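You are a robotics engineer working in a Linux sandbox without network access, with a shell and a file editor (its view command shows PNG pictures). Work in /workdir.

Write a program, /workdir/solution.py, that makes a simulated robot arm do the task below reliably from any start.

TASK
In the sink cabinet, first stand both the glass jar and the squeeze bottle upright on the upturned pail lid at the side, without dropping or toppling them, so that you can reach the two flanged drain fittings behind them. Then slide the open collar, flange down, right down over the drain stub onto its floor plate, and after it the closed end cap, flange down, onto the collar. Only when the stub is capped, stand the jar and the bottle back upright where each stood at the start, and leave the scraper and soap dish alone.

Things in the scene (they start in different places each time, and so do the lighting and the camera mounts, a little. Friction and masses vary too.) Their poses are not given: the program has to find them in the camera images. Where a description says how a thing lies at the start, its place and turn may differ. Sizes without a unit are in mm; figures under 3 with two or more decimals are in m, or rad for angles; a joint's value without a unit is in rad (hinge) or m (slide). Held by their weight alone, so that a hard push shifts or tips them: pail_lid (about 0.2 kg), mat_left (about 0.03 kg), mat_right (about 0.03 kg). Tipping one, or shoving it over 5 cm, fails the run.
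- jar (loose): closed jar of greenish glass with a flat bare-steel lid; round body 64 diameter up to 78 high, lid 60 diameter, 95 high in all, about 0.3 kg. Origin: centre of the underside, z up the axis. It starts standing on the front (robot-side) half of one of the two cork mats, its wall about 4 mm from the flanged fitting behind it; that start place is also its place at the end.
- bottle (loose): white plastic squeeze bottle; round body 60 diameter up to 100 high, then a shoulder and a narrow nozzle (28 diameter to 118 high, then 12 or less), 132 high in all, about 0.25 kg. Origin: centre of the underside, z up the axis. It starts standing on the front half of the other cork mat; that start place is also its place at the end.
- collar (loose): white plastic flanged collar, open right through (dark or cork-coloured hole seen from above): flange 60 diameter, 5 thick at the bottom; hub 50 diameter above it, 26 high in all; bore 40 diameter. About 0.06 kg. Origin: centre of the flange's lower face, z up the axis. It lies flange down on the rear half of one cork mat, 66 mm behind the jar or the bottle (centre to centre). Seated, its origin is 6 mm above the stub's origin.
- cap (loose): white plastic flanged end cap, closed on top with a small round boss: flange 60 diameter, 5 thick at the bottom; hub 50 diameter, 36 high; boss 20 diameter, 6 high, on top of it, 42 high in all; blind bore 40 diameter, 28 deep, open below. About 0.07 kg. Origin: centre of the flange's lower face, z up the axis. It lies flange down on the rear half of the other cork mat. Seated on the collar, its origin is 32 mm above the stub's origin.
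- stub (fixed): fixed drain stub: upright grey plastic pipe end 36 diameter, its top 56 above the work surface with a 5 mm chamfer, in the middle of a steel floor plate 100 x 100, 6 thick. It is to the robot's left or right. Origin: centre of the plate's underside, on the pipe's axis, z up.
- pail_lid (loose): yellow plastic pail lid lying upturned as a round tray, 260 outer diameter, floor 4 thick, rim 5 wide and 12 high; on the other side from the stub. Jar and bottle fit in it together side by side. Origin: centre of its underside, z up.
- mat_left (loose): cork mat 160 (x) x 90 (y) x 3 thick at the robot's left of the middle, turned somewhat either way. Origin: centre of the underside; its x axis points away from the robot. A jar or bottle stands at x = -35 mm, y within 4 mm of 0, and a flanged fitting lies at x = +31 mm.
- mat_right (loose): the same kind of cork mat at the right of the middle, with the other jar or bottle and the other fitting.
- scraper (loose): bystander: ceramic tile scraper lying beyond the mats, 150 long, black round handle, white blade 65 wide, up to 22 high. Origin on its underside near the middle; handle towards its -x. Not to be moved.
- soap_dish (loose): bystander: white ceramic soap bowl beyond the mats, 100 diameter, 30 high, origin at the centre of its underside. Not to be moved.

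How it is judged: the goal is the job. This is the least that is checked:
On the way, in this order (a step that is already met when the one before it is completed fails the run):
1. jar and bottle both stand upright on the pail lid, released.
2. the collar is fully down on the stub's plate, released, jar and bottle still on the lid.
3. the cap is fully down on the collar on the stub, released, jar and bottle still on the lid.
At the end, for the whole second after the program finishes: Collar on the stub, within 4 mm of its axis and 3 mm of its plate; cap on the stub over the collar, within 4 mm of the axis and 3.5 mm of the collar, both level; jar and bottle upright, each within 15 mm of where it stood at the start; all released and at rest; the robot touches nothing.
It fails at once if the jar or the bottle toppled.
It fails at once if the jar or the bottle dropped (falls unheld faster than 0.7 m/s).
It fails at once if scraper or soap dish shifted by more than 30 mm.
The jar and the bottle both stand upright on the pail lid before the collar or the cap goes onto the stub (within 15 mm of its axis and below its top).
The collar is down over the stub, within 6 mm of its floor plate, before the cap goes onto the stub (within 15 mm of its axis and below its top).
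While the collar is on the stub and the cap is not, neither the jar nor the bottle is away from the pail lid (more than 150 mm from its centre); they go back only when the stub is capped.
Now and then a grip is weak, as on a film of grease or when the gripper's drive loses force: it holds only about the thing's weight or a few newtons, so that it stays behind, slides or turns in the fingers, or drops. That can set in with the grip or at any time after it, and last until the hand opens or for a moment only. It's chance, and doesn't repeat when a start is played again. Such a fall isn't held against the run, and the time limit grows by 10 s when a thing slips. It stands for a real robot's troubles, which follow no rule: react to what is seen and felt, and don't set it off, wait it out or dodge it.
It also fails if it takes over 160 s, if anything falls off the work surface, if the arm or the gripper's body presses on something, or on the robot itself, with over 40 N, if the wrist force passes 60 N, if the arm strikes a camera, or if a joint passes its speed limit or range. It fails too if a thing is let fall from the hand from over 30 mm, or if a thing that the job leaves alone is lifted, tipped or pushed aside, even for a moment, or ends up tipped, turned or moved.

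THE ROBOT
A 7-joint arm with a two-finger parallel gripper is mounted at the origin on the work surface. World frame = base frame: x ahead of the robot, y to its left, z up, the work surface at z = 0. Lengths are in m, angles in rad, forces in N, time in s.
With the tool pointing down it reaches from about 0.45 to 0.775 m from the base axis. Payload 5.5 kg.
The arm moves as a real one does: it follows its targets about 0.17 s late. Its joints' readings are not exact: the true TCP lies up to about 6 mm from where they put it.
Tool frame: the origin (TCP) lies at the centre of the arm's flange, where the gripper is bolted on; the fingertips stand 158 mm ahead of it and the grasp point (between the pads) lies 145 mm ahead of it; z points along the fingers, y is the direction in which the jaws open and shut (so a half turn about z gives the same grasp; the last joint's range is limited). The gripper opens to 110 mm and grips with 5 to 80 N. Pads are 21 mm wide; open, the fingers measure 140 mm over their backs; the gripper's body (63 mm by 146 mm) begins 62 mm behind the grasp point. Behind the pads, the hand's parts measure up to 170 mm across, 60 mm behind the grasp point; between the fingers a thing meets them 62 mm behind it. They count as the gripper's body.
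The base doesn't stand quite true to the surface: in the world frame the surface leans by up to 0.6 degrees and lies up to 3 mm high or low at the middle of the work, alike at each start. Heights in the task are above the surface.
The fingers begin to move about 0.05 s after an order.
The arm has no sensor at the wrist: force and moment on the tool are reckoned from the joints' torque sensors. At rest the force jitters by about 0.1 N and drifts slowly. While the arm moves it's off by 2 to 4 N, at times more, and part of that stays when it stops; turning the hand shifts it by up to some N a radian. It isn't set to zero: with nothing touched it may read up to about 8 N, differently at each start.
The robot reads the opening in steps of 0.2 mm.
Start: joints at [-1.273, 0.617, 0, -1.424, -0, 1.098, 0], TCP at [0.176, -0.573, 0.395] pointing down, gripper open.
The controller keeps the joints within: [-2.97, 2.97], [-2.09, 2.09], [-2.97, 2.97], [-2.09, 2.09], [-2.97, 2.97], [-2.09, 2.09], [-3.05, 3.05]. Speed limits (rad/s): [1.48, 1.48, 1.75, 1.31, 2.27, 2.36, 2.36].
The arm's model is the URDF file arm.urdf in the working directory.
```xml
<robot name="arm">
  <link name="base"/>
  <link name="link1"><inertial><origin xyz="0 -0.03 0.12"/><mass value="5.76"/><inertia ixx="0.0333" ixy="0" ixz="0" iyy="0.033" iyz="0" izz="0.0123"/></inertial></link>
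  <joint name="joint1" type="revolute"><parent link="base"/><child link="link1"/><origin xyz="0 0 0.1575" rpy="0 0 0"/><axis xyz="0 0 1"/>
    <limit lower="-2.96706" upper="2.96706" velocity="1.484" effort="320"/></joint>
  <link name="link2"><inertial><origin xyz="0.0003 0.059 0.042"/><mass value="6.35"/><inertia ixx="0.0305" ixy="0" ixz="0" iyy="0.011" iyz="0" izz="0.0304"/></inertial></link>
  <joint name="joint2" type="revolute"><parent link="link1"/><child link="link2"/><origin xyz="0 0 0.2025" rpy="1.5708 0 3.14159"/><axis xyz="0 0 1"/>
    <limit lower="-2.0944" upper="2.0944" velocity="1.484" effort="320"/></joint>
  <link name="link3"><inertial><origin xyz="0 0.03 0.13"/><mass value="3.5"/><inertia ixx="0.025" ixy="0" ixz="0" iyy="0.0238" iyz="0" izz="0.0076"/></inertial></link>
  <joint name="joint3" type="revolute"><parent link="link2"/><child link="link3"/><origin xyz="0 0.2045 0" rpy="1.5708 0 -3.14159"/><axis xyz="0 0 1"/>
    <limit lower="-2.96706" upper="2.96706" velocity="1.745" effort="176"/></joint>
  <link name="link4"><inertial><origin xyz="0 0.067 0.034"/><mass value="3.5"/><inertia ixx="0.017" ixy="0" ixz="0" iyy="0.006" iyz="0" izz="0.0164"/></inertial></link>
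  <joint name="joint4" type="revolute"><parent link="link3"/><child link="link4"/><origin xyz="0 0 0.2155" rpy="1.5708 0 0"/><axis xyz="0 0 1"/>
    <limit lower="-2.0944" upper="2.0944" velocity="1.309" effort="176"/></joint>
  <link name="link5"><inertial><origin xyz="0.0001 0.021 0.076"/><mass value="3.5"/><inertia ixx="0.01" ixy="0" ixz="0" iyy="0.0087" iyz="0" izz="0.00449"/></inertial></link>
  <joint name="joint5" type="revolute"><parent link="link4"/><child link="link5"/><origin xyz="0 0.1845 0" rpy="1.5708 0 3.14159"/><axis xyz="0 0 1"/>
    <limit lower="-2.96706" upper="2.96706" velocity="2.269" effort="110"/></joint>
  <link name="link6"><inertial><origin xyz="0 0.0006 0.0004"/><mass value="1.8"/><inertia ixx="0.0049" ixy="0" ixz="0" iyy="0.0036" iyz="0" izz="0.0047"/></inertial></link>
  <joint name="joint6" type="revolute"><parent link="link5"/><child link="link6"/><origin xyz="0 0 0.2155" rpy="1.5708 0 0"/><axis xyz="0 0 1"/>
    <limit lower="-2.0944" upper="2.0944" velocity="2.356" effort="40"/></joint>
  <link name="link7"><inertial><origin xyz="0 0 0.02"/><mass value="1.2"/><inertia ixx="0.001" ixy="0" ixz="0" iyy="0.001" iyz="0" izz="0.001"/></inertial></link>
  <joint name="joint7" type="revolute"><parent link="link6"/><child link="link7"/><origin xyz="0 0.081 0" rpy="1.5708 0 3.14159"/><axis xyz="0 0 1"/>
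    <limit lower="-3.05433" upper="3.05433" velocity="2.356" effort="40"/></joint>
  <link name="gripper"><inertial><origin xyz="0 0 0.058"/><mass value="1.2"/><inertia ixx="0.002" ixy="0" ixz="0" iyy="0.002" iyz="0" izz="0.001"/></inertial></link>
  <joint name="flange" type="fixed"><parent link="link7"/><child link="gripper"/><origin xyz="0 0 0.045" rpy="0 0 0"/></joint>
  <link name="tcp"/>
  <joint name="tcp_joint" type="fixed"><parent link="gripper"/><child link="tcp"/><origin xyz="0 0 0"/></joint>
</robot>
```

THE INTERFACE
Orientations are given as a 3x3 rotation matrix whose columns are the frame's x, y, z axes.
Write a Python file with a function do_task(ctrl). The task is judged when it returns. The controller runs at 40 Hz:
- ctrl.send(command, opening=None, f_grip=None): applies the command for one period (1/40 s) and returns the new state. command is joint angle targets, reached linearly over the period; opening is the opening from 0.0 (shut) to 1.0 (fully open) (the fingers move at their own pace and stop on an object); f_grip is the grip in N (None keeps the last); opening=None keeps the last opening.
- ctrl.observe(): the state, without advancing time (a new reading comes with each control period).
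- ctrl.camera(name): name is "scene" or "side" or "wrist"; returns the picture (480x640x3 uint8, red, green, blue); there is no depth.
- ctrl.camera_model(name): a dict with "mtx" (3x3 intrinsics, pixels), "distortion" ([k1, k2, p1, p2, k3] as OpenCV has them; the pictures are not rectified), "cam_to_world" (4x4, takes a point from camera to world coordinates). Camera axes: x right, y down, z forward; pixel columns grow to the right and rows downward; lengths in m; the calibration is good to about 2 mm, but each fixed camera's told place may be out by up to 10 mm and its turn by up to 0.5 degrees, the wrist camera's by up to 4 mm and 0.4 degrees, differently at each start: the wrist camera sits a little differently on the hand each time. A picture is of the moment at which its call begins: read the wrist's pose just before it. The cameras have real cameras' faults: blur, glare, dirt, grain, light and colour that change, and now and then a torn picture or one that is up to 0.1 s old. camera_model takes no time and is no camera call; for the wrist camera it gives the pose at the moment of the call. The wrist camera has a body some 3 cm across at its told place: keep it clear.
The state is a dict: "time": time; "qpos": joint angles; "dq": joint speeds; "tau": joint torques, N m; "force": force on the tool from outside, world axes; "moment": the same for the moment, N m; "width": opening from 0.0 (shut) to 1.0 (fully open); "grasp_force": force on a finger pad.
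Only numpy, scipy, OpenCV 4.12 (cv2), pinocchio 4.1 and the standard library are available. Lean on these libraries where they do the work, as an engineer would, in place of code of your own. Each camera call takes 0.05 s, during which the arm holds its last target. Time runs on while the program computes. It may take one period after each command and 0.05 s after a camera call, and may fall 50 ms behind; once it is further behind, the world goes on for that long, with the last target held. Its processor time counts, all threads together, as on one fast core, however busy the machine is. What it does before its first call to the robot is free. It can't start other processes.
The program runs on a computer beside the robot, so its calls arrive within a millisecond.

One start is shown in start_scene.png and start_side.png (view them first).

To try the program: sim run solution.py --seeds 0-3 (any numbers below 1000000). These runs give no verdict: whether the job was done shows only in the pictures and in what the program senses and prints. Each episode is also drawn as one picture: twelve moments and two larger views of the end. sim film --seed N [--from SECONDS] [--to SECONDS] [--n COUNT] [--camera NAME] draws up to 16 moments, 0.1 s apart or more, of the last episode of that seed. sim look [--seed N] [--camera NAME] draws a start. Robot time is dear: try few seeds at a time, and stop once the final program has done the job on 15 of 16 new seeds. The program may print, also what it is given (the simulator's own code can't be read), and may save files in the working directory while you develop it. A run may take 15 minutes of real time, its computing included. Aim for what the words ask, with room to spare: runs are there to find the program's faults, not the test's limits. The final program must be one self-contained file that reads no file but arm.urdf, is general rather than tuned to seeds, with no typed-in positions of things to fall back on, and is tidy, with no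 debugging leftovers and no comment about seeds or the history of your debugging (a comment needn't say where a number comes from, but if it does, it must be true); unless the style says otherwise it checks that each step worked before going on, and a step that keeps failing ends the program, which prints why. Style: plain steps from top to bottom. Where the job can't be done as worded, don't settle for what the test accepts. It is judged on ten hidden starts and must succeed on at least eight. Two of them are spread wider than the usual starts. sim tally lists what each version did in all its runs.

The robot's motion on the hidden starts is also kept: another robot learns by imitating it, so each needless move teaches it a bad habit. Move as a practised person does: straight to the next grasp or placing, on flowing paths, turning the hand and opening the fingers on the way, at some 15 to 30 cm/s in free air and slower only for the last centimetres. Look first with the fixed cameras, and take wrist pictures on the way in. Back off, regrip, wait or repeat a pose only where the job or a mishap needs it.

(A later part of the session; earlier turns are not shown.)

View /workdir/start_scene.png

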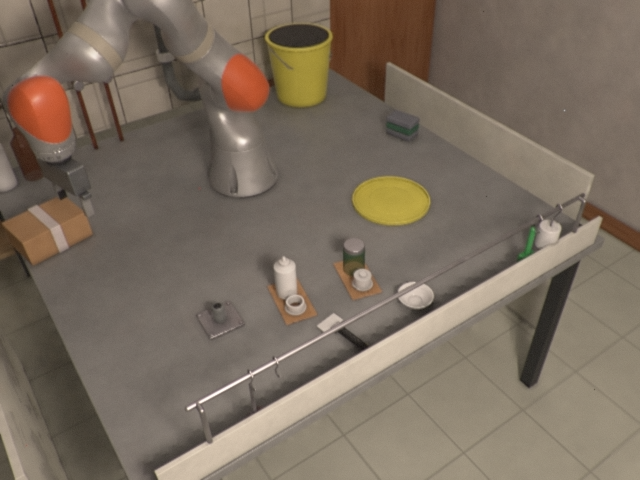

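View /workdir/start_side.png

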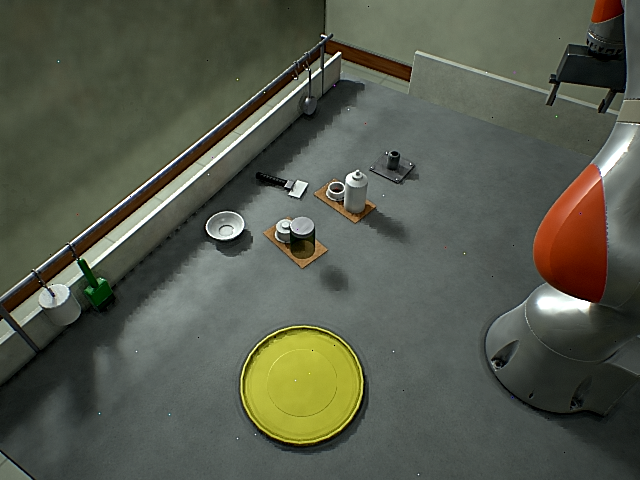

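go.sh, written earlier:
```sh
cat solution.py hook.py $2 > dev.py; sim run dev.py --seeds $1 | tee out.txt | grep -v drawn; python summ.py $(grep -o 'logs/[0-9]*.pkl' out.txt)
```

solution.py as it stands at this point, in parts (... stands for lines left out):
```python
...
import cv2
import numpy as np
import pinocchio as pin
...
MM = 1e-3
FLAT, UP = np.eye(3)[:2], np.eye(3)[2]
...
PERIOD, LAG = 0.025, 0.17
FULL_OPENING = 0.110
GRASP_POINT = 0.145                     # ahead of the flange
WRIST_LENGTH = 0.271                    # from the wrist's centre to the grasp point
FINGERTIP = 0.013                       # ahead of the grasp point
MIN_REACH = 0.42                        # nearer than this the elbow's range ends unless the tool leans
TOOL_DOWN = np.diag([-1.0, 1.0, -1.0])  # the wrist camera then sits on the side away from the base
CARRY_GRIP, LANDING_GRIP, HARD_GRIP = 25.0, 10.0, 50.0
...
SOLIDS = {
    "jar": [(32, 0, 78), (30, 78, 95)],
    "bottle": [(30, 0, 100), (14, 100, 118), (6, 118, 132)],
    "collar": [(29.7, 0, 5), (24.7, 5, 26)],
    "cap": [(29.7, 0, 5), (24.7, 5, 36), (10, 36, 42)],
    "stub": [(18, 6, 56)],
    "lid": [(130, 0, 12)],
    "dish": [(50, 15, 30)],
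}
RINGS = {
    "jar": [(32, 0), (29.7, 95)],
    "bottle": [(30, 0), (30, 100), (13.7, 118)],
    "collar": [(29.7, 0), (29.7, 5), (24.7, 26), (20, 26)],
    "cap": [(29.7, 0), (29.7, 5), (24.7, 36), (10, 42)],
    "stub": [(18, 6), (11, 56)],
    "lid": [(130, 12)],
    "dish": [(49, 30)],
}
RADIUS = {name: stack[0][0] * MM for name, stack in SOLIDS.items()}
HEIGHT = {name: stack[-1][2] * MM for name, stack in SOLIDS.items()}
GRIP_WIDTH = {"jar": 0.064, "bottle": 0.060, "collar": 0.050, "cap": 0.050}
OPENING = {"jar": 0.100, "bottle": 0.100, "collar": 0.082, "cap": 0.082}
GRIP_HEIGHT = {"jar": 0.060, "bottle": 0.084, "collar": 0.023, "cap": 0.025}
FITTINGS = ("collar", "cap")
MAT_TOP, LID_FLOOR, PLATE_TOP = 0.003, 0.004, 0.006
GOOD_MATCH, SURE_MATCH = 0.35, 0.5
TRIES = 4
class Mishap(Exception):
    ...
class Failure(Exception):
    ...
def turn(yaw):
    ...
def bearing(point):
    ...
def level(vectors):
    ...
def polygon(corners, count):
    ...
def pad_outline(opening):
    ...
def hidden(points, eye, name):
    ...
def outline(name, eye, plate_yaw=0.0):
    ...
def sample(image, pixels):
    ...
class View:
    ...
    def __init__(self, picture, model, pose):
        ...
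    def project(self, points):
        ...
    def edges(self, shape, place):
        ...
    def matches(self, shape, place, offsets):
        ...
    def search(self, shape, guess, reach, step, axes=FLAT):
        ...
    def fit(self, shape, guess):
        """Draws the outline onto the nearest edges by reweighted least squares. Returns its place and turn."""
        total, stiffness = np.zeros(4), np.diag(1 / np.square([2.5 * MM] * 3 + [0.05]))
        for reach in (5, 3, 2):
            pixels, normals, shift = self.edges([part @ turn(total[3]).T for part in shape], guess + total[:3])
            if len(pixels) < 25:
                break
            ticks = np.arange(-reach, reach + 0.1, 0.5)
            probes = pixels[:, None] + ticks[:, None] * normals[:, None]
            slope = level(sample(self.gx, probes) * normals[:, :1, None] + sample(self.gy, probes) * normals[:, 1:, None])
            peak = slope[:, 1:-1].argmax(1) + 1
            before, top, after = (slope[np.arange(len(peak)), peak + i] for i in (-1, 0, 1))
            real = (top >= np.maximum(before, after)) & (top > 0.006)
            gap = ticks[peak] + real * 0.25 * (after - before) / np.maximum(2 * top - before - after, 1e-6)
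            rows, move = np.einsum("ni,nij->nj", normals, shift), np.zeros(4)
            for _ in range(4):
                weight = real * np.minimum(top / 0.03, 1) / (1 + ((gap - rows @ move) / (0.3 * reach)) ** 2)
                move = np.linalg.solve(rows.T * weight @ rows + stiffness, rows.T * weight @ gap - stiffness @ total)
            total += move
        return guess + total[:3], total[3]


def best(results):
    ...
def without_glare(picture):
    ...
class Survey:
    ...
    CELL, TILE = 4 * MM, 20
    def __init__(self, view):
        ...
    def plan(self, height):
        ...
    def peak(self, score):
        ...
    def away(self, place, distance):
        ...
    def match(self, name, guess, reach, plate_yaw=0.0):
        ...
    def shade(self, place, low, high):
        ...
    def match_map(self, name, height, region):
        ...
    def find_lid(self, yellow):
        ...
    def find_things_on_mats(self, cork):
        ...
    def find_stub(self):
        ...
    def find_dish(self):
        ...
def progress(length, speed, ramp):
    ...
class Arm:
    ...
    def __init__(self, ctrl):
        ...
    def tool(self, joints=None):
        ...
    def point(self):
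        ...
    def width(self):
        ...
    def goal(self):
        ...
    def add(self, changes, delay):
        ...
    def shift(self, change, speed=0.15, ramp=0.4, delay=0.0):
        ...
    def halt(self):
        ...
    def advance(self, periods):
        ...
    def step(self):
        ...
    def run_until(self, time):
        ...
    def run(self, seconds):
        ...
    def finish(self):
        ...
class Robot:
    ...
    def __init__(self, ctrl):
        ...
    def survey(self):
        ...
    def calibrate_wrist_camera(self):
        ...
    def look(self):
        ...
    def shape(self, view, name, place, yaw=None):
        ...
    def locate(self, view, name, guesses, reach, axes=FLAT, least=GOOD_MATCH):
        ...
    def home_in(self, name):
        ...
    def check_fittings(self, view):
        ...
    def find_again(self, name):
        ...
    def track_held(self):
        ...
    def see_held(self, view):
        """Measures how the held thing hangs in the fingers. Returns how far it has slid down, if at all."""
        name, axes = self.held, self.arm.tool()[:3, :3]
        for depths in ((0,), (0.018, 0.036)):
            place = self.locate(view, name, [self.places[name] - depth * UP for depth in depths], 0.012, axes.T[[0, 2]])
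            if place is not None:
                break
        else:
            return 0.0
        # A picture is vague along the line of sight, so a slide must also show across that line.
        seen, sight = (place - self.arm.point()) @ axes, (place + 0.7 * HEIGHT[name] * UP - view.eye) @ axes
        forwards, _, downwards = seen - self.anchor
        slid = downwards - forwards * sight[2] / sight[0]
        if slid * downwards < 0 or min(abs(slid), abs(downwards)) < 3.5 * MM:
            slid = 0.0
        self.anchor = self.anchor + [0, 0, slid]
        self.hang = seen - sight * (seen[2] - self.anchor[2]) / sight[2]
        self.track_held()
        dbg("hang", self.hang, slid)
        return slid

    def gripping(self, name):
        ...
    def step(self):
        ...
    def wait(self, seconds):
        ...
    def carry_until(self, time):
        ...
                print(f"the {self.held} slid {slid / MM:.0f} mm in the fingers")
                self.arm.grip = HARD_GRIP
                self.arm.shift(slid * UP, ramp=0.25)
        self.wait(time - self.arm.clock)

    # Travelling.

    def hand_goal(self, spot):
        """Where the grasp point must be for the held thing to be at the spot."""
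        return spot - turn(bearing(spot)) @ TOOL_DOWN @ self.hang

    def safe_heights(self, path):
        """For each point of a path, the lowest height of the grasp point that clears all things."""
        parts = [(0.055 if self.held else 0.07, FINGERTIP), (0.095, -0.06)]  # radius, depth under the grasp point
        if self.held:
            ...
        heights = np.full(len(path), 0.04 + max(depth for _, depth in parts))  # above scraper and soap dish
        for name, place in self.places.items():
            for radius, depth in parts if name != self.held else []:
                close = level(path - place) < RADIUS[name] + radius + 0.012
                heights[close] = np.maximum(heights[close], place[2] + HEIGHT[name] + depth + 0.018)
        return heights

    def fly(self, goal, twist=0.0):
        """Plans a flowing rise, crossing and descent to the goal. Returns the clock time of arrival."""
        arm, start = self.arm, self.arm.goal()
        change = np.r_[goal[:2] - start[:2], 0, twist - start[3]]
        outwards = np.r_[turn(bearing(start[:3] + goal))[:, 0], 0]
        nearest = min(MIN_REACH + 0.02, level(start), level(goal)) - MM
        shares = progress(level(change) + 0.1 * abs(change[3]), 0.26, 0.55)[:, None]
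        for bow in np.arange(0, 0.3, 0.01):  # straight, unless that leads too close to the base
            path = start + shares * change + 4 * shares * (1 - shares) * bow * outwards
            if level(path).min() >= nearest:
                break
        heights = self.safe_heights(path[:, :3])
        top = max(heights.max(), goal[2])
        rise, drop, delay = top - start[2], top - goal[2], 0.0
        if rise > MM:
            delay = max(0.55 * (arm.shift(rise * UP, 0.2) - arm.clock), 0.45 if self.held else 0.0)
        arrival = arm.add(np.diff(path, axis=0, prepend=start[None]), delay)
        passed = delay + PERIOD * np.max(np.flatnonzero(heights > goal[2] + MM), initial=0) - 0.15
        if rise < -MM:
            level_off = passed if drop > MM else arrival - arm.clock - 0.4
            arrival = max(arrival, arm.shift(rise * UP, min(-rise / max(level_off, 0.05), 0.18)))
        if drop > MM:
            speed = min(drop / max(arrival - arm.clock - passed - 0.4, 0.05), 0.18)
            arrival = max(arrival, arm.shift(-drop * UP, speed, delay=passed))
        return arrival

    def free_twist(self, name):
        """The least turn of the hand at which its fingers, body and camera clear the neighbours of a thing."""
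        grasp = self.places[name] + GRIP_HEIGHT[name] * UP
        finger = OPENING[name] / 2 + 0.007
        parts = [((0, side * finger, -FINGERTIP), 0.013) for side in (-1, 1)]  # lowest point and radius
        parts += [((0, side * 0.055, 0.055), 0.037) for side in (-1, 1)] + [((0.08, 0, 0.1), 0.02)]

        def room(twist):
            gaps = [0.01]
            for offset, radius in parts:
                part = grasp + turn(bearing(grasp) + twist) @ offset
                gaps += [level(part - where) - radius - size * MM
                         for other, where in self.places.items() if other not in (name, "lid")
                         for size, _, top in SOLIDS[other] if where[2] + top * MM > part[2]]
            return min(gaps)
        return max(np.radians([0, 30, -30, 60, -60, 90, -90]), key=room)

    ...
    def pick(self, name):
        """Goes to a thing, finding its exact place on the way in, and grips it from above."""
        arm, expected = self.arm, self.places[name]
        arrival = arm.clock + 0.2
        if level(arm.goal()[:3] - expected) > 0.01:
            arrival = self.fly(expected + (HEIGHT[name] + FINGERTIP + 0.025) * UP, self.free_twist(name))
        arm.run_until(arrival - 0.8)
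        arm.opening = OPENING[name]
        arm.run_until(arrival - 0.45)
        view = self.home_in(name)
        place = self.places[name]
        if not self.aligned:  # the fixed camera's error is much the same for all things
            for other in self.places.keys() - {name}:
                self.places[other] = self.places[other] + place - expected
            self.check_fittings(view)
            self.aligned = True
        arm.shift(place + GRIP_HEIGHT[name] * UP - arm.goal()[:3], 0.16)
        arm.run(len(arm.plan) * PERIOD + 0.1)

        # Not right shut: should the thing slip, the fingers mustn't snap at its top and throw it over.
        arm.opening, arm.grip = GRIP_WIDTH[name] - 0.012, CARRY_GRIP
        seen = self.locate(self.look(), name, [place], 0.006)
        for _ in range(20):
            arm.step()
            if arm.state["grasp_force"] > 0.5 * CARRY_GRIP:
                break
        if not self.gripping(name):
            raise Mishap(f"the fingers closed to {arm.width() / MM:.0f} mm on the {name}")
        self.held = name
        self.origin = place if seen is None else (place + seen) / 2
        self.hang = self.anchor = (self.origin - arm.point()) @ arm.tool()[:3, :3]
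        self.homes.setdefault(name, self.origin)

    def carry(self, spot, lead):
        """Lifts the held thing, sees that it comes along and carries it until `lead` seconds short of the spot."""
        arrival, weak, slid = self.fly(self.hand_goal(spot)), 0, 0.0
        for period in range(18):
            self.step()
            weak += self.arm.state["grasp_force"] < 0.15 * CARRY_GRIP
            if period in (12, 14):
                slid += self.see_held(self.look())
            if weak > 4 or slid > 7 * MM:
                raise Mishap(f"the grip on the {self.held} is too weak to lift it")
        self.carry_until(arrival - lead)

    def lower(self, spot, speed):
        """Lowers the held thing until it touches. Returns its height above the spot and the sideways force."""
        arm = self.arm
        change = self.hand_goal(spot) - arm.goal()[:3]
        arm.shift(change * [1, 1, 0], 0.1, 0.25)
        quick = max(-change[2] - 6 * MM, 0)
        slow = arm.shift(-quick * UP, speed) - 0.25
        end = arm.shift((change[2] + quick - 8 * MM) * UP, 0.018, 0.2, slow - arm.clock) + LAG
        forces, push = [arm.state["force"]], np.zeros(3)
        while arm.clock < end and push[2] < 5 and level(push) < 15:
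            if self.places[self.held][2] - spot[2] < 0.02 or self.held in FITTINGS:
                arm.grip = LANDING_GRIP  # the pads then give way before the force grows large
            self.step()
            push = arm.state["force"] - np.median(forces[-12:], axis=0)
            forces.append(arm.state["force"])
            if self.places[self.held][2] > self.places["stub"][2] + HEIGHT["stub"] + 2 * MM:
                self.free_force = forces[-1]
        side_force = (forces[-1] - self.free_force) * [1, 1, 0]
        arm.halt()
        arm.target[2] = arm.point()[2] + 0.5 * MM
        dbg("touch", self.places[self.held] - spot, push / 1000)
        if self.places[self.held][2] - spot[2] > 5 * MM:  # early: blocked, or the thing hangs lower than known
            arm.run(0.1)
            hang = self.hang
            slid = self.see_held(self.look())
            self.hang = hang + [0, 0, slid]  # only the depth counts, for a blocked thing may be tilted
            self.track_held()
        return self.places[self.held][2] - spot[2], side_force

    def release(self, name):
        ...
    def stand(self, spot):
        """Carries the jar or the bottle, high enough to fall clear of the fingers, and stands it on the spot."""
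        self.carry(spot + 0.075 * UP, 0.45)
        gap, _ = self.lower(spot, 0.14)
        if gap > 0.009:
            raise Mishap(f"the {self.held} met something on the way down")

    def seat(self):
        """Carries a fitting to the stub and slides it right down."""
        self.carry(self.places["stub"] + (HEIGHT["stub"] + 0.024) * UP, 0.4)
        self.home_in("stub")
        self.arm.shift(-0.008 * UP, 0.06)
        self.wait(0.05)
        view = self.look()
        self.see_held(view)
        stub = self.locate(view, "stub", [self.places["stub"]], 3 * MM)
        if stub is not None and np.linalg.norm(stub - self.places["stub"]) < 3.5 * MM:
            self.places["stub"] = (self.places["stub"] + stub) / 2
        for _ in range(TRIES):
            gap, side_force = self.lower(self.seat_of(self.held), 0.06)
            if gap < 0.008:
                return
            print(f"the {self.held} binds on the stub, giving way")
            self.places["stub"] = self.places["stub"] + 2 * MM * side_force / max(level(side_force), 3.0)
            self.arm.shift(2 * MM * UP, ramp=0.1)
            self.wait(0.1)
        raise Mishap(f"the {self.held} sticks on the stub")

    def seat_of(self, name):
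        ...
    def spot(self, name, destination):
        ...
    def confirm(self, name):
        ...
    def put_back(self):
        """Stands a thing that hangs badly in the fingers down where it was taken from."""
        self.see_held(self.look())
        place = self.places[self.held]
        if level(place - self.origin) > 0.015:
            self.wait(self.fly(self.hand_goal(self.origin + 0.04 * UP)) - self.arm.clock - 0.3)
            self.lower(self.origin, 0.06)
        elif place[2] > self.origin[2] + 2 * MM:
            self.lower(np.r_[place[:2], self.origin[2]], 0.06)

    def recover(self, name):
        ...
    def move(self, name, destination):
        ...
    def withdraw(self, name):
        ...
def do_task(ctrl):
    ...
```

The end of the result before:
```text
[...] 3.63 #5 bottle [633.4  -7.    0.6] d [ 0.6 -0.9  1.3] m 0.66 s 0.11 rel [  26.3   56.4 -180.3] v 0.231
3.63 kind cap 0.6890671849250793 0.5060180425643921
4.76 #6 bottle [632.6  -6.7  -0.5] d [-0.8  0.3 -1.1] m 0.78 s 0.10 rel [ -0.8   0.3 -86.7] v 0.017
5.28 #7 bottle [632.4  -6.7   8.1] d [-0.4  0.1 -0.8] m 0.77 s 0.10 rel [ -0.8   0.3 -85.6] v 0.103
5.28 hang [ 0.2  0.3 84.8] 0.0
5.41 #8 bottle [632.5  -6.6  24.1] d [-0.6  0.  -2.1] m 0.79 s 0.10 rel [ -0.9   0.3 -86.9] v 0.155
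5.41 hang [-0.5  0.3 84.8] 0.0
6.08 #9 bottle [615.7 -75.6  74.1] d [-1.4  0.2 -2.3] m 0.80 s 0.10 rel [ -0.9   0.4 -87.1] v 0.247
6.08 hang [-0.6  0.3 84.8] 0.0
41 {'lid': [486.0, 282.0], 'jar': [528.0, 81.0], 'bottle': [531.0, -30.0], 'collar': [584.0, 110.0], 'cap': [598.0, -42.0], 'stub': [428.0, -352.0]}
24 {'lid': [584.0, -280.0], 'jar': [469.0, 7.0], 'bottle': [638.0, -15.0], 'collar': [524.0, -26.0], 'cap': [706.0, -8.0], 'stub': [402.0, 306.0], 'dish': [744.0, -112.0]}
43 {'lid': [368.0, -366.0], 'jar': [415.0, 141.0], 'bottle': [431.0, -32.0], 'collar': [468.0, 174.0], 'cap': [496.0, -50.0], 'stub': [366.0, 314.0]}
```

```bash
cd /workdir; python - <<'E'
exec(open('ed.py').read())
rep('''    def hand_goal(self, spot):
        """Where the grasp point must be for the held thing to be at the spot."""
        return spot - turn(bearing(spot)) @ TOOL_DOWN''','''    def hand_goal(self, spot, twist):
        """Where the grasp point must be for the held thing to be at the spot."""
        return spot - turn(bearing(spot) + twist) @ TOOL_DOWN''')
rep("def fly(self, goal, twist=0.0):","def fly(self, goal, twist):")
rep("def free_twist(self, name):","def free_twist(self, name, place):")
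rep("clear the neighbours of a thing.","clear the neighbours of a place.")
rep("grasp = self.places[name] + GRIP_HEIGHT","grasp = place + GRIP_HEIGHT")
rep('''            arrival = self.fly(expected + (HEIGHT[name] + FINGERTIP + 0.025) * UP, self.free_twist(name))''','''            above = expected + (HEIGHT[name] + FINGERTIP + 0.025) * UP
            arrival = self.fly(above, self.free_twist(name, expected))''')
rep("def carry(self, spot, lead):","def carry(self, spot, twist, lead):")
rep("self.fly(self.hand_goal(spot)), 0, 0.0","self.fly(self.hand_goal(spot, twist), twist), 0, 0.0")
rep("self.hand_goal(spot) - arm.goal()[:3]","self.hand_goal(spot, arm.goal()[3]) - arm.goal()[:3]")
rep("self.carry(spot + 0.075 * UP, 0.45)","self.carry(spot + 0.075 * UP, self.free_twist(self.held, spot), lead=0.45)")
rep("0.024) * UP, 0.4)","0.024) * UP, 0.0, lead=0.4)")
rep('''            self.wait(self.fly(self.hand_goal(self.origin + 0.04 * UP)) - self.arm.clock - 0.3)''','''            twist = self.free_twist(self.held, self.origin)
            arrival = self.fly(self.hand_goal(self.origin + 0.04 * UP, twist), twist)
            self.wait(arrival - self.arm.clock - 0.3)''')
rep('''            slope = level(sample(self.gx, probes) * normals[:, :1, None] + sample(self.gy, probes) * normals[:, 1:, None])''','''            gx, gy = sample(self.gx, probes), sample(self.gy, probes)
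            slope = level(gx * normals[:, :1, None] + gy * normals[:, 1:, None])''')
rep('''            place = self.locate(view, name, [self.places[name] - depth * UP for depth in depths], 0.012, axes.T[[0, 2]])''','''            guesses = [self.places[name] - depth * UP for depth in depths]
            place = self.locate(view, name, guesses, 0.012, axes.T[[0, 2]])''')
open('src.py','w').write(s)
s=''.join(l for l in s.splitlines(True) if 'dbg(' not in l)
save()
E
grep -n dbg solution.py; awk 'length>120{print FNR": "length}' solution.py; wc -l solution.py; sim run solution.py --seeds 200-207 | grep -v drawn
```

```text
850 solution.py
seed 200: ran (47.14 s, 0.57 s of it while the program computed)
  peaks (forces smoothed over 0.04 s; joint_speed as a share of its limit): {'wrist_N': 28.38, 'joint_speed': 0.4}
  printed:
    done: the stub is capped, and jar and bottle are back in their places
seed 201: ran (50.93 s, 0.51 s of it while the program computed)
  peaks (forces smoothed over 0.04 s; joint_speed as a share of its limit): {'wrist_N': 18.17, 'joint_speed': 0.45}
  printed:
    done: the stub is capped, and jar and bottle are back in their places
seed 202: ran (47.2 s, 0.55 s of it while the program computed)
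  peaks (forces smoothed over 0.04 s; joint_speed as a share of its limit): {'wrist_N': 16.01, 'joint_speed': 0.51}
  printed:
    done: the stub is capped, and jar and bottle are back in their places
seed 203: ran (47.94 s, 0.67 s of it while the program computed)
  peaks (forces smoothed over 0.04 s; joint_speed as a share of its limit): {'wrist_N': 17.82, 'joint_speed': 0.45}
  printed:
    done: the stub is capped, and jar and bottle are back in their places
seed 204: ran (45.65 s, 0.28 s of it while the program computed)
  peaks (forces smoothed over 0.04 s; joint_speed as a share of its limit): {'wrist_N': 16.1, 'joint_speed': 0.46}
  printed:
    done: the stub is capped, and jar and bottle are back in their places
seed 205: ran (51.25 s, 0.4 s of it while the program computed)
  peaks (forces smoothed over 0.04 s; joint_speed as a share of its limit): {'wrist_N': 16.6, 'joint_speed': 0.46}
  printed:
    done: the stub is capped, and jar and bottle are back in their places
seed 206: ran (45.97 s, 0.32 s of it while the program computed)
  peaks (forces smoothed over 0.04 s; joint_speed as a share of its limit): {'wrist_N': 18.48, 'joint_speed': 0.46}
  printed:
    done: the stub is capped, and jar and bottle are back in their places
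seed 207: ran (51.13 s, 0.36 s of it while the program computed)
  peaks (forces smoothed over 0.04 s; joint_speed as a share of its limit): {'wrist_N': 16.49, 'joint_speed': 0.52}
  printed:
    the cap slipped from the pads
    done: the stub is capped, and jar and bottle are back in their places
8 run
```

```bash
cd /workdir; sim run solution.py --seeds 208-215 | grep -v drawn; python - <<'E'
import cv2,glob,numpy as np
ims=[]
for s in range(200,216):
    im=cv2.imread(glob.glob(f'pics/film_*_{s}.png')[0])[675:];im=cv2.resize(im,None,fx=.82,fy=.82,interpolation=cv2.INTER_AREA);cv2.putText(im,str(s),(400,30),0,1,(0,0,255),2);ims.append(im)
for k in (0,1): cv2.imwrite(f'pics/end{k}.png',np.vstack([np.hstack(ims[i:i+2]) for i in range(8*k,8*k+8,2)]))
E
sim tally
```

View /workdir/pics/end0.png

View /workdir/pics/end1.png

```text
seed 208: ran (48.53 s, 0.41 s of it while the program computed)
  peaks (forces smoothed over 0.04 s; joint_speed as a share of its limit): {'wrist_N': 17.17, 'joint_speed': 0.69}
  printed:
    done: the stub is capped, and jar and bottle are back in their places
seed 209: ran (48.52 s, 0.49 s of it while the program computed)
  peaks (forces smoothed over 0.04 s; joint_speed as a share of its limit): {'wrist_N': 15.16, 'joint_speed': 0.4}
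  printed:
    done: the stub is capped, and jar and bottle are back in their places
seed 210: ran (44.74 s, 0.42 s of it while the program computed)
  peaks (forces smoothed over 0.04 s; joint_speed as a share of its limit): {'wrist_N': 15.74, 'joint_speed': 0.45}
  printed:
    done: the stub is capped, and jar and bottle are back in their places
seed 211: ran (44.46 s, 0.43 s of it while the program computed)
  peaks (forces smoothed over 0.04 s; joint_speed as a share of its limit): {'wrist_N': 17.15, 'joint_speed': 0.41}
  printed:
    done: the stub is capped, and jar and bottle are back in their places
seed 212: ran (42.74 s, 0.39 s of it while the program computed)
  peaks (forces smoothed over 0.04 s; joint_speed as a share of its limit): {'wrist_N': 17.71, 'joint_speed': 0.34}
  printed:
    done: the stub is capped, and jar and bottle are back in their places
seed 213: ran (44.43 s, 0.47 s of it while the program computed)
  peaks (forces smoothed over 0.04 s; joint_speed as a share of its limit): {'wrist_N': 15.3, 'joint_speed': 0.37}
  printed:
    done: the stub is capped, and jar and bottle are back in their places
seed 214: ran (52.88 s, 0.33 s of it while the program computed)
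  peaks (forces smoothed over 0.04 s; joint_speed as a share of its limit): {'wrist_N': 17.23, 'joint_speed': 0.43}
  printed:
    the bottle slid 4 mm in the fingers
    done: the stub is capped, and jar and bottle are back in their places
seed 215: ran (47.24 s, 0.39 s of it while the program computed)
  peaks (forces smoothed over 0.04 s; joint_speed as a share of its limit): {'wrist_N': 18.19, 'joint_speed': 0.44}
  printed:
    done: the stub is capped, and jar and bottle are back in their places
8 run
version 1, grab.py: 60 runs, on seeds 0-59; peak wrist force 0 N, highest fall 0 mm, largest shift of a thing to be left alone 0 mm
version 2, dev.py: 1 runs, on seeds 1; peak wrist force 41 N, highest fall 0 mm, largest shift of a thing to be left alone 1 mm
version 3, dev.py: 3 runs, on seeds 2-4; peak wrist force 39 N, highest fall 0 mm, largest shift of a thing to be left alone 2 mm
version 4, dev.py: 4 runs, on seeds 4-7; peak wrist force 23 N, highest fall 0 mm, largest shift of a thing to be left alone 2 mm
version 5, dev.py: 3 runs, on seeds 8-10; peak wrist force 19 N, highest fall 59 mm, largest shift of a thing to be left alone 376 mm
version 6, dev.py: 1 runs, on seeds 8; peak wrist force 17 N, highest fall 58 mm, largest shift of a thing to be left alone 302 mm
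version 7, dev.py: 6 runs, on seeds 100-105; peak wrist force 18 N, highest fall 0 mm, largest shift of a thing to be left alone 3 mm
version 8, dev.py: 2 runs, on seeds 11,19; peak wrist force 68 N, highest fall 57 mm, largest shift of a thing to be left alone 532 mm
version 9, dev.py: 1 runs, on seeds 19; peak wrist force 17 N, highest fall 55 mm, largest shift of a thing to be left alone 1 mm
version 10, dev2.py: 1 runs, on seeds 24; peak wrist force 17 N, highest fall 0 mm, largest shift of a thing to be left alone 1 mm
version 11, dev.py: 1 runs, on seeds 19; peak wrist force 27 N, highest fall 0 mm, largest shift of a thing to be left alone 1 mm
version 12, solution.py as it stands: 16 runs, on seeds 200-215; peak wrist force 28 N, highest fall 4 mm, largest shift of a thing to be left alone 2 mm
```

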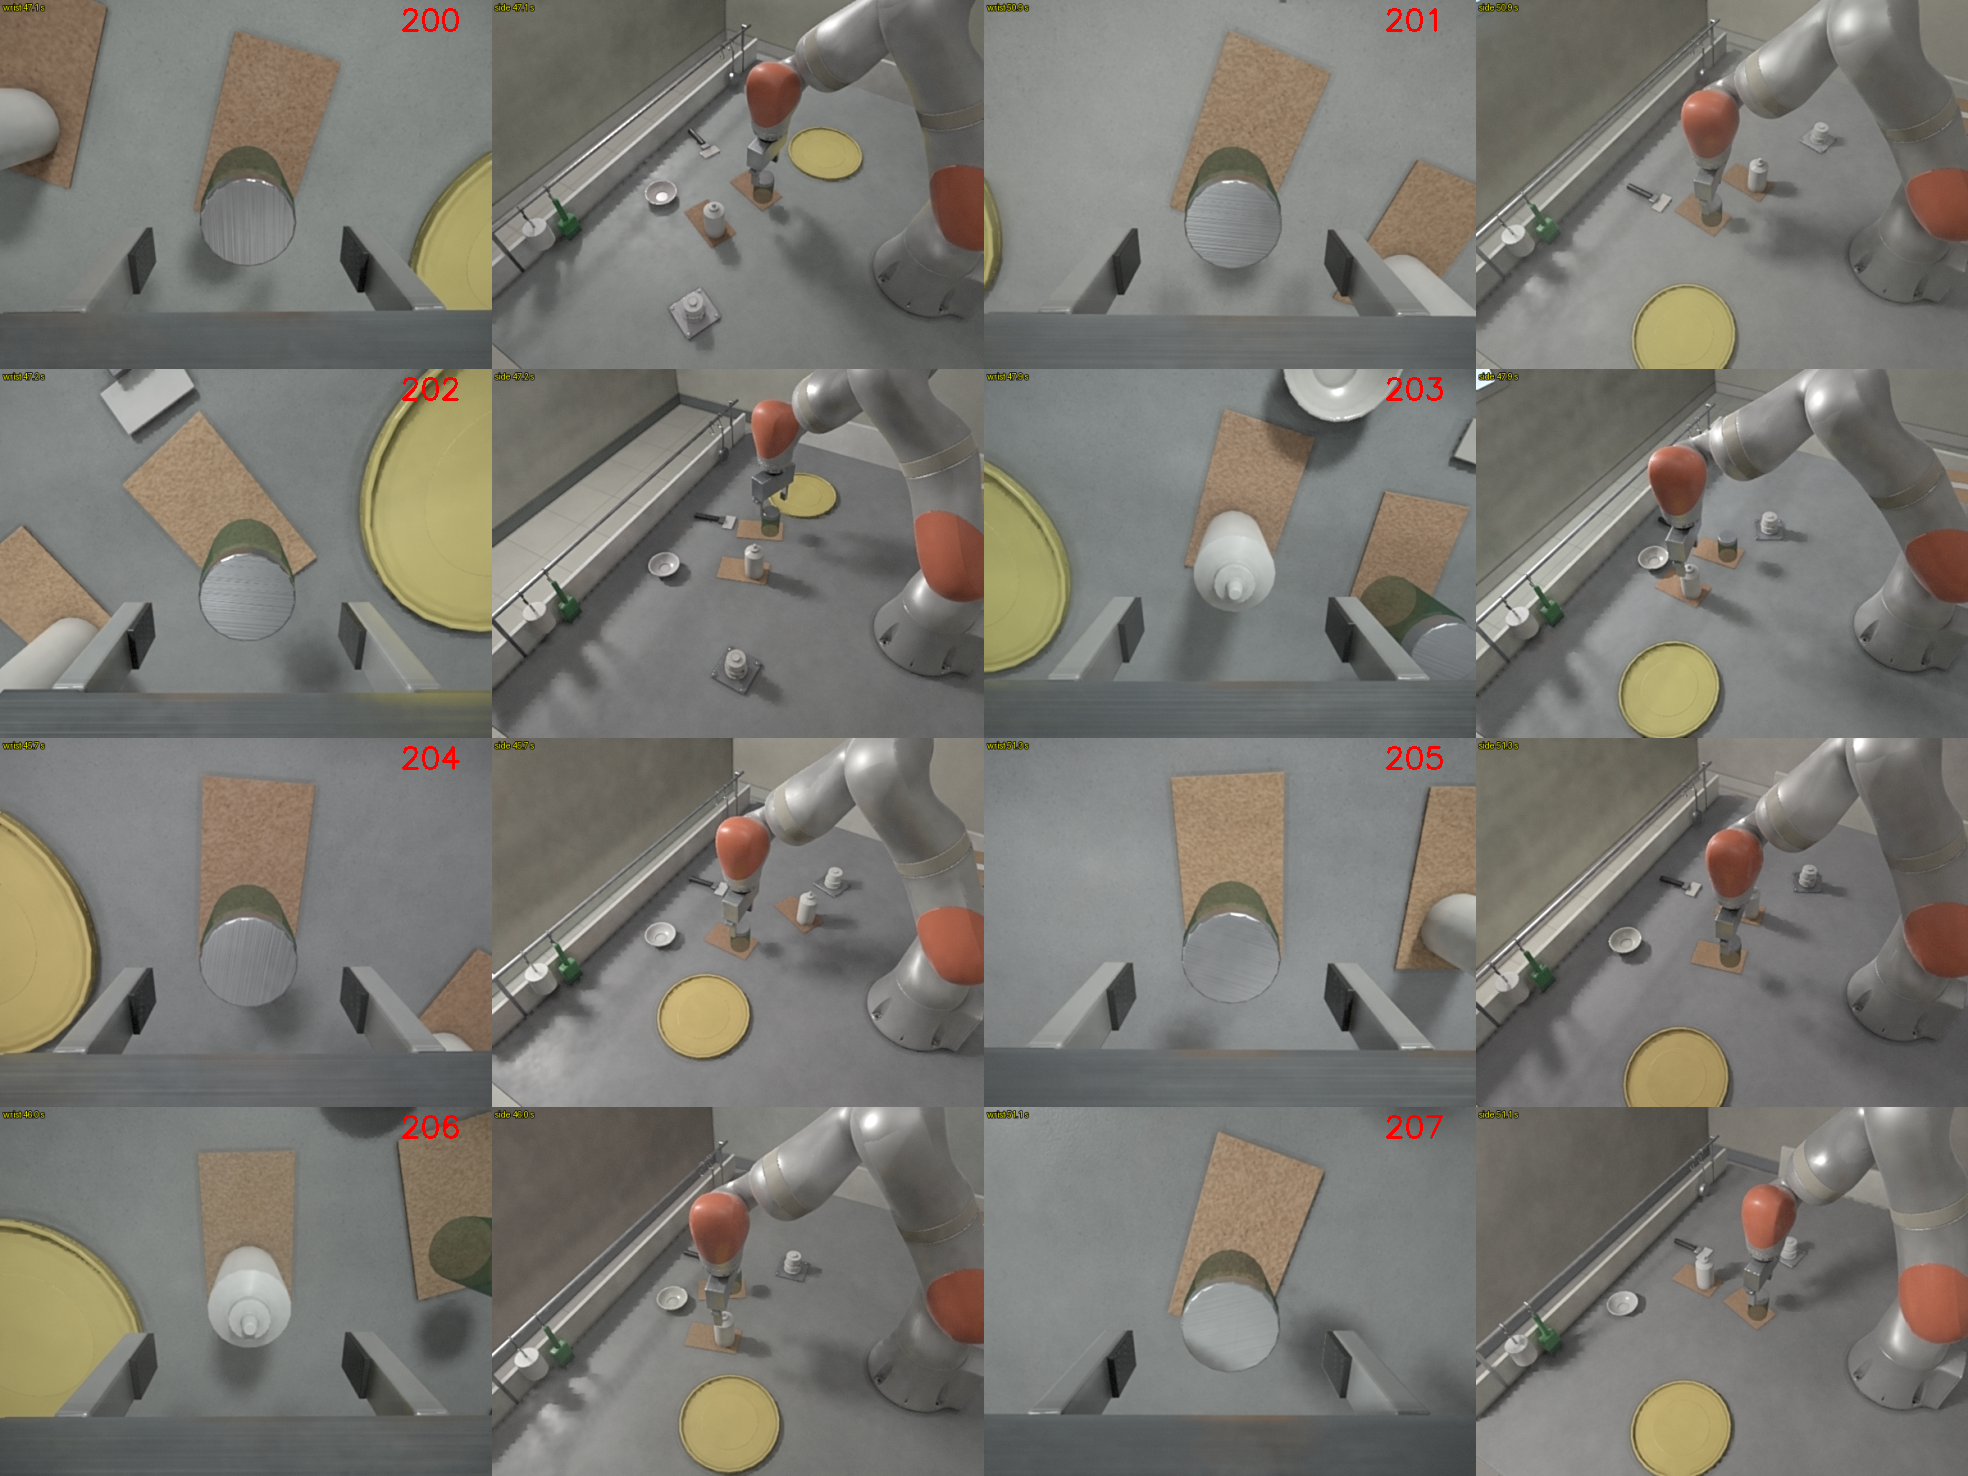

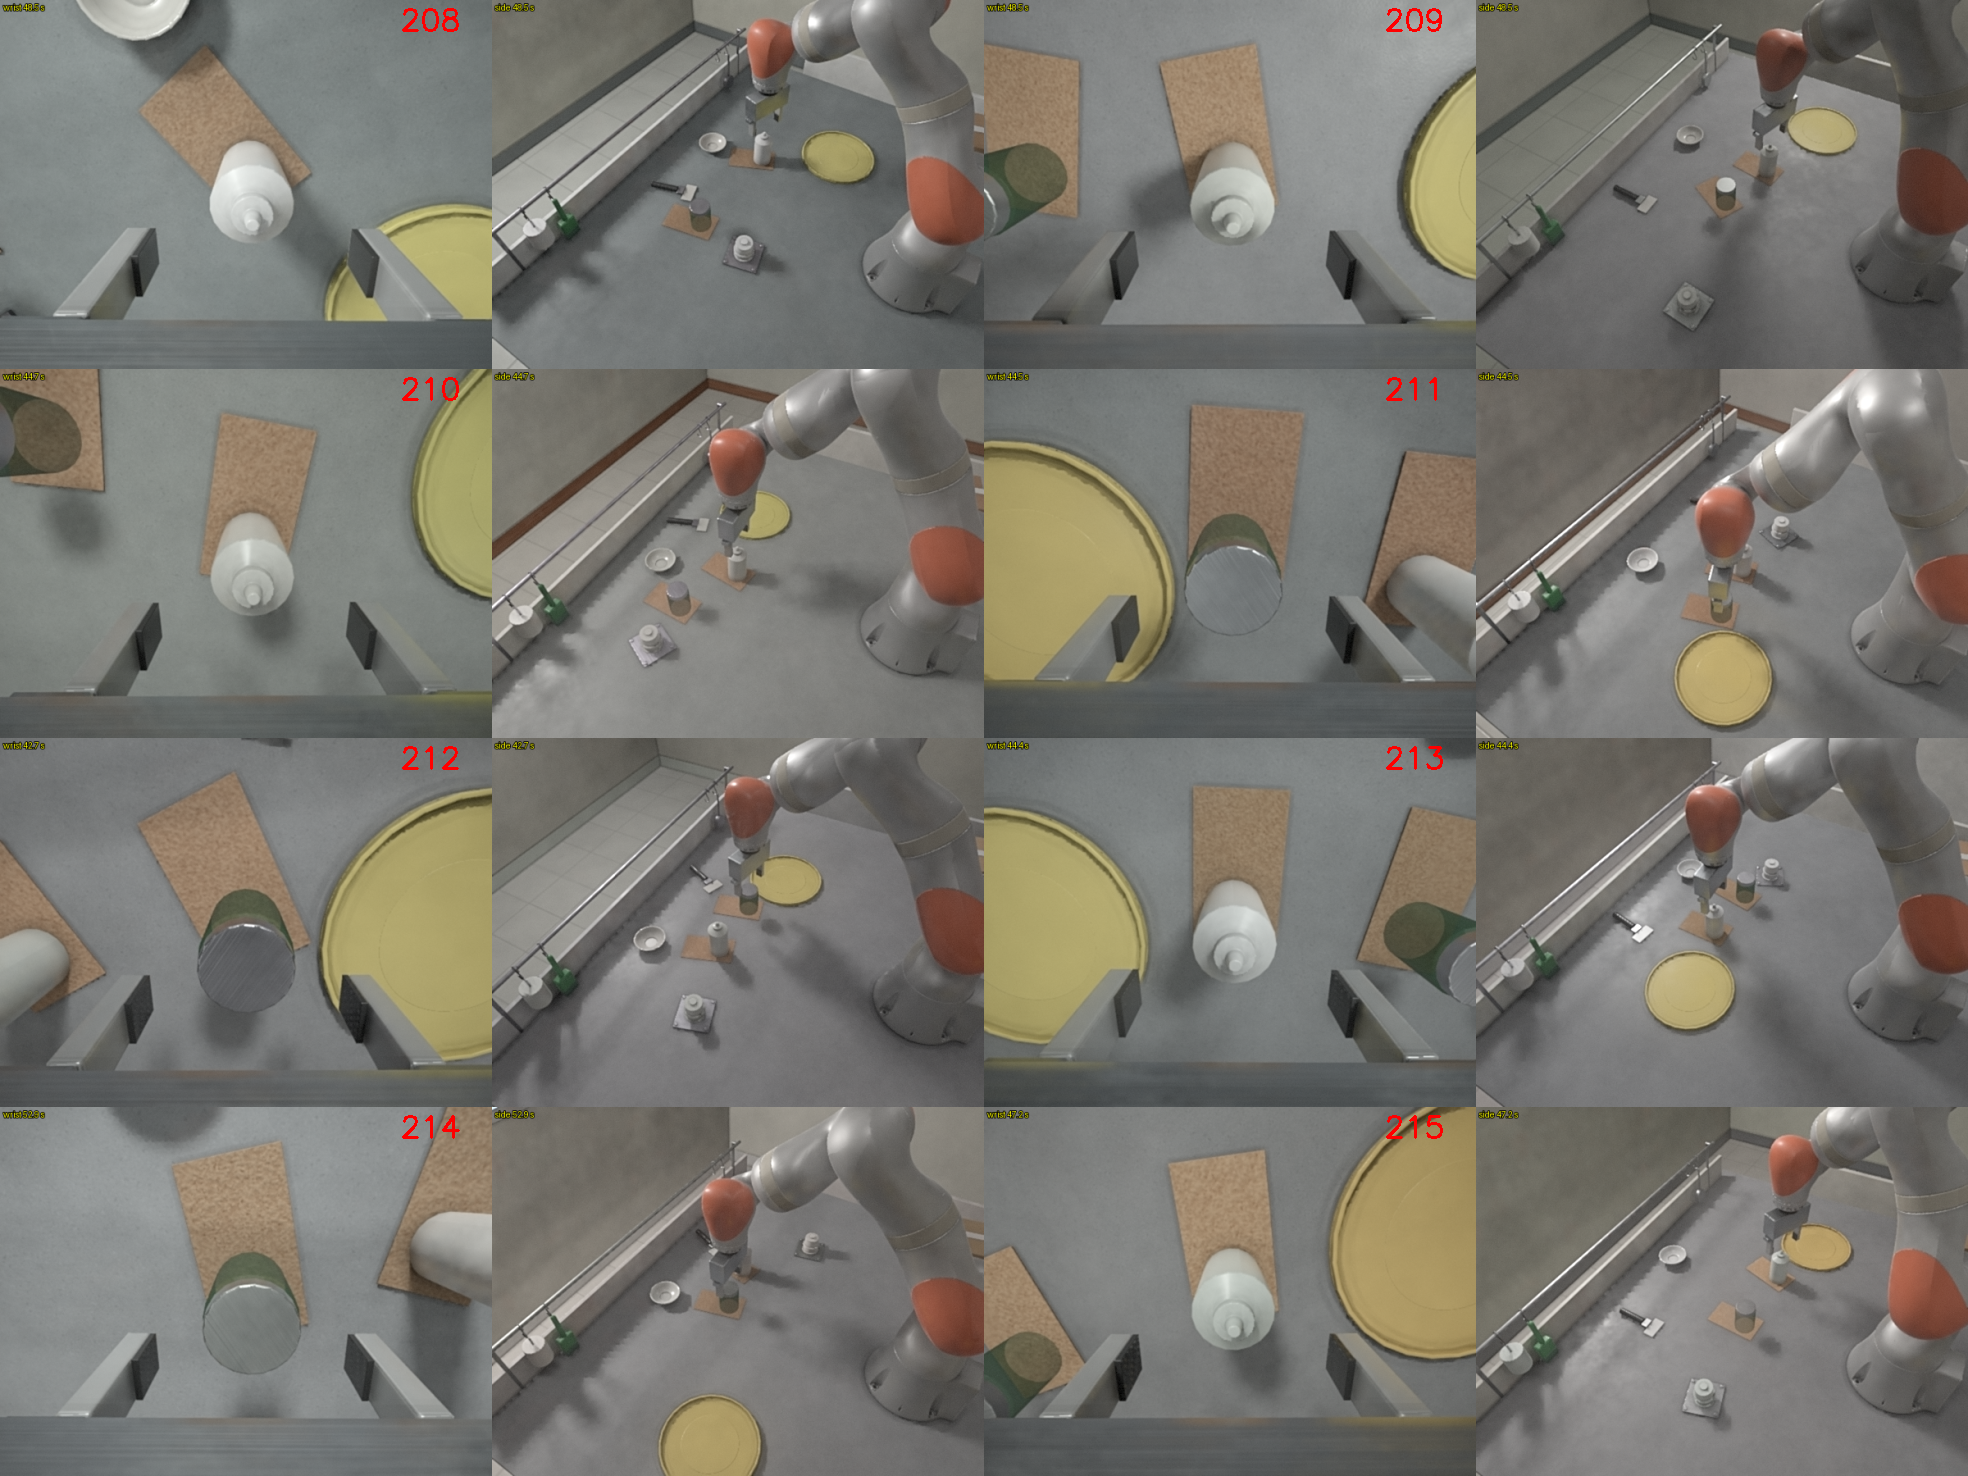

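```bash
cd /workdir; sim film --seed 207 --from 24 --to 35 --n 16 --camera wrist; grep -n -i "seed\|debug\|open(" solution.py; mkdir -p dev; mv t?.py an.py summ.py hook.py inj*.py dev.py dev2.py ed.py mont*.py replay.py task.py vis.py v_old.py src.py grab.py go.sh faults.txt out.txt data logs dev/; ls
```

View /workdir/pics/part_7_207.png

```text
picture: /workdir/pics/part_7_207.png
arm.urdf
dev
pics
solution.py
start_scene.png
start_side.png
```

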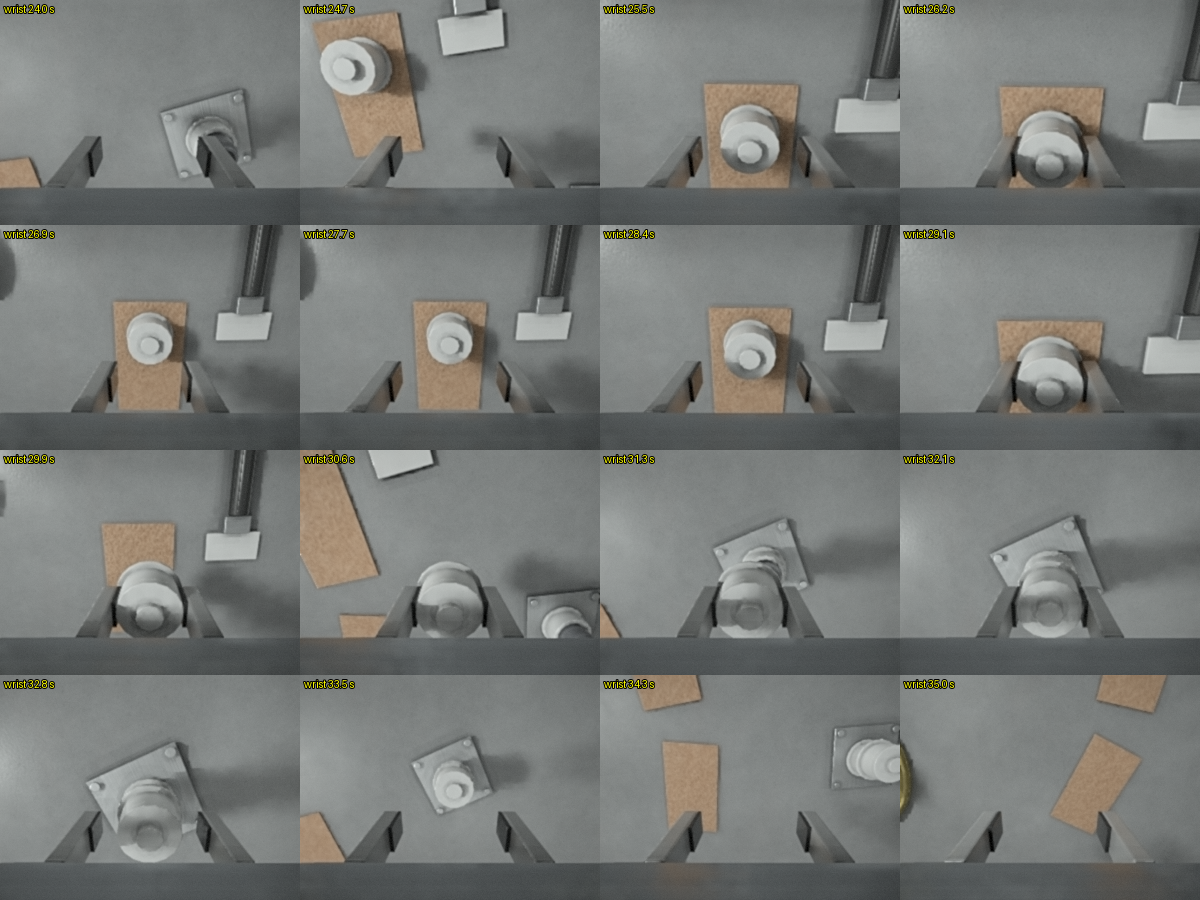

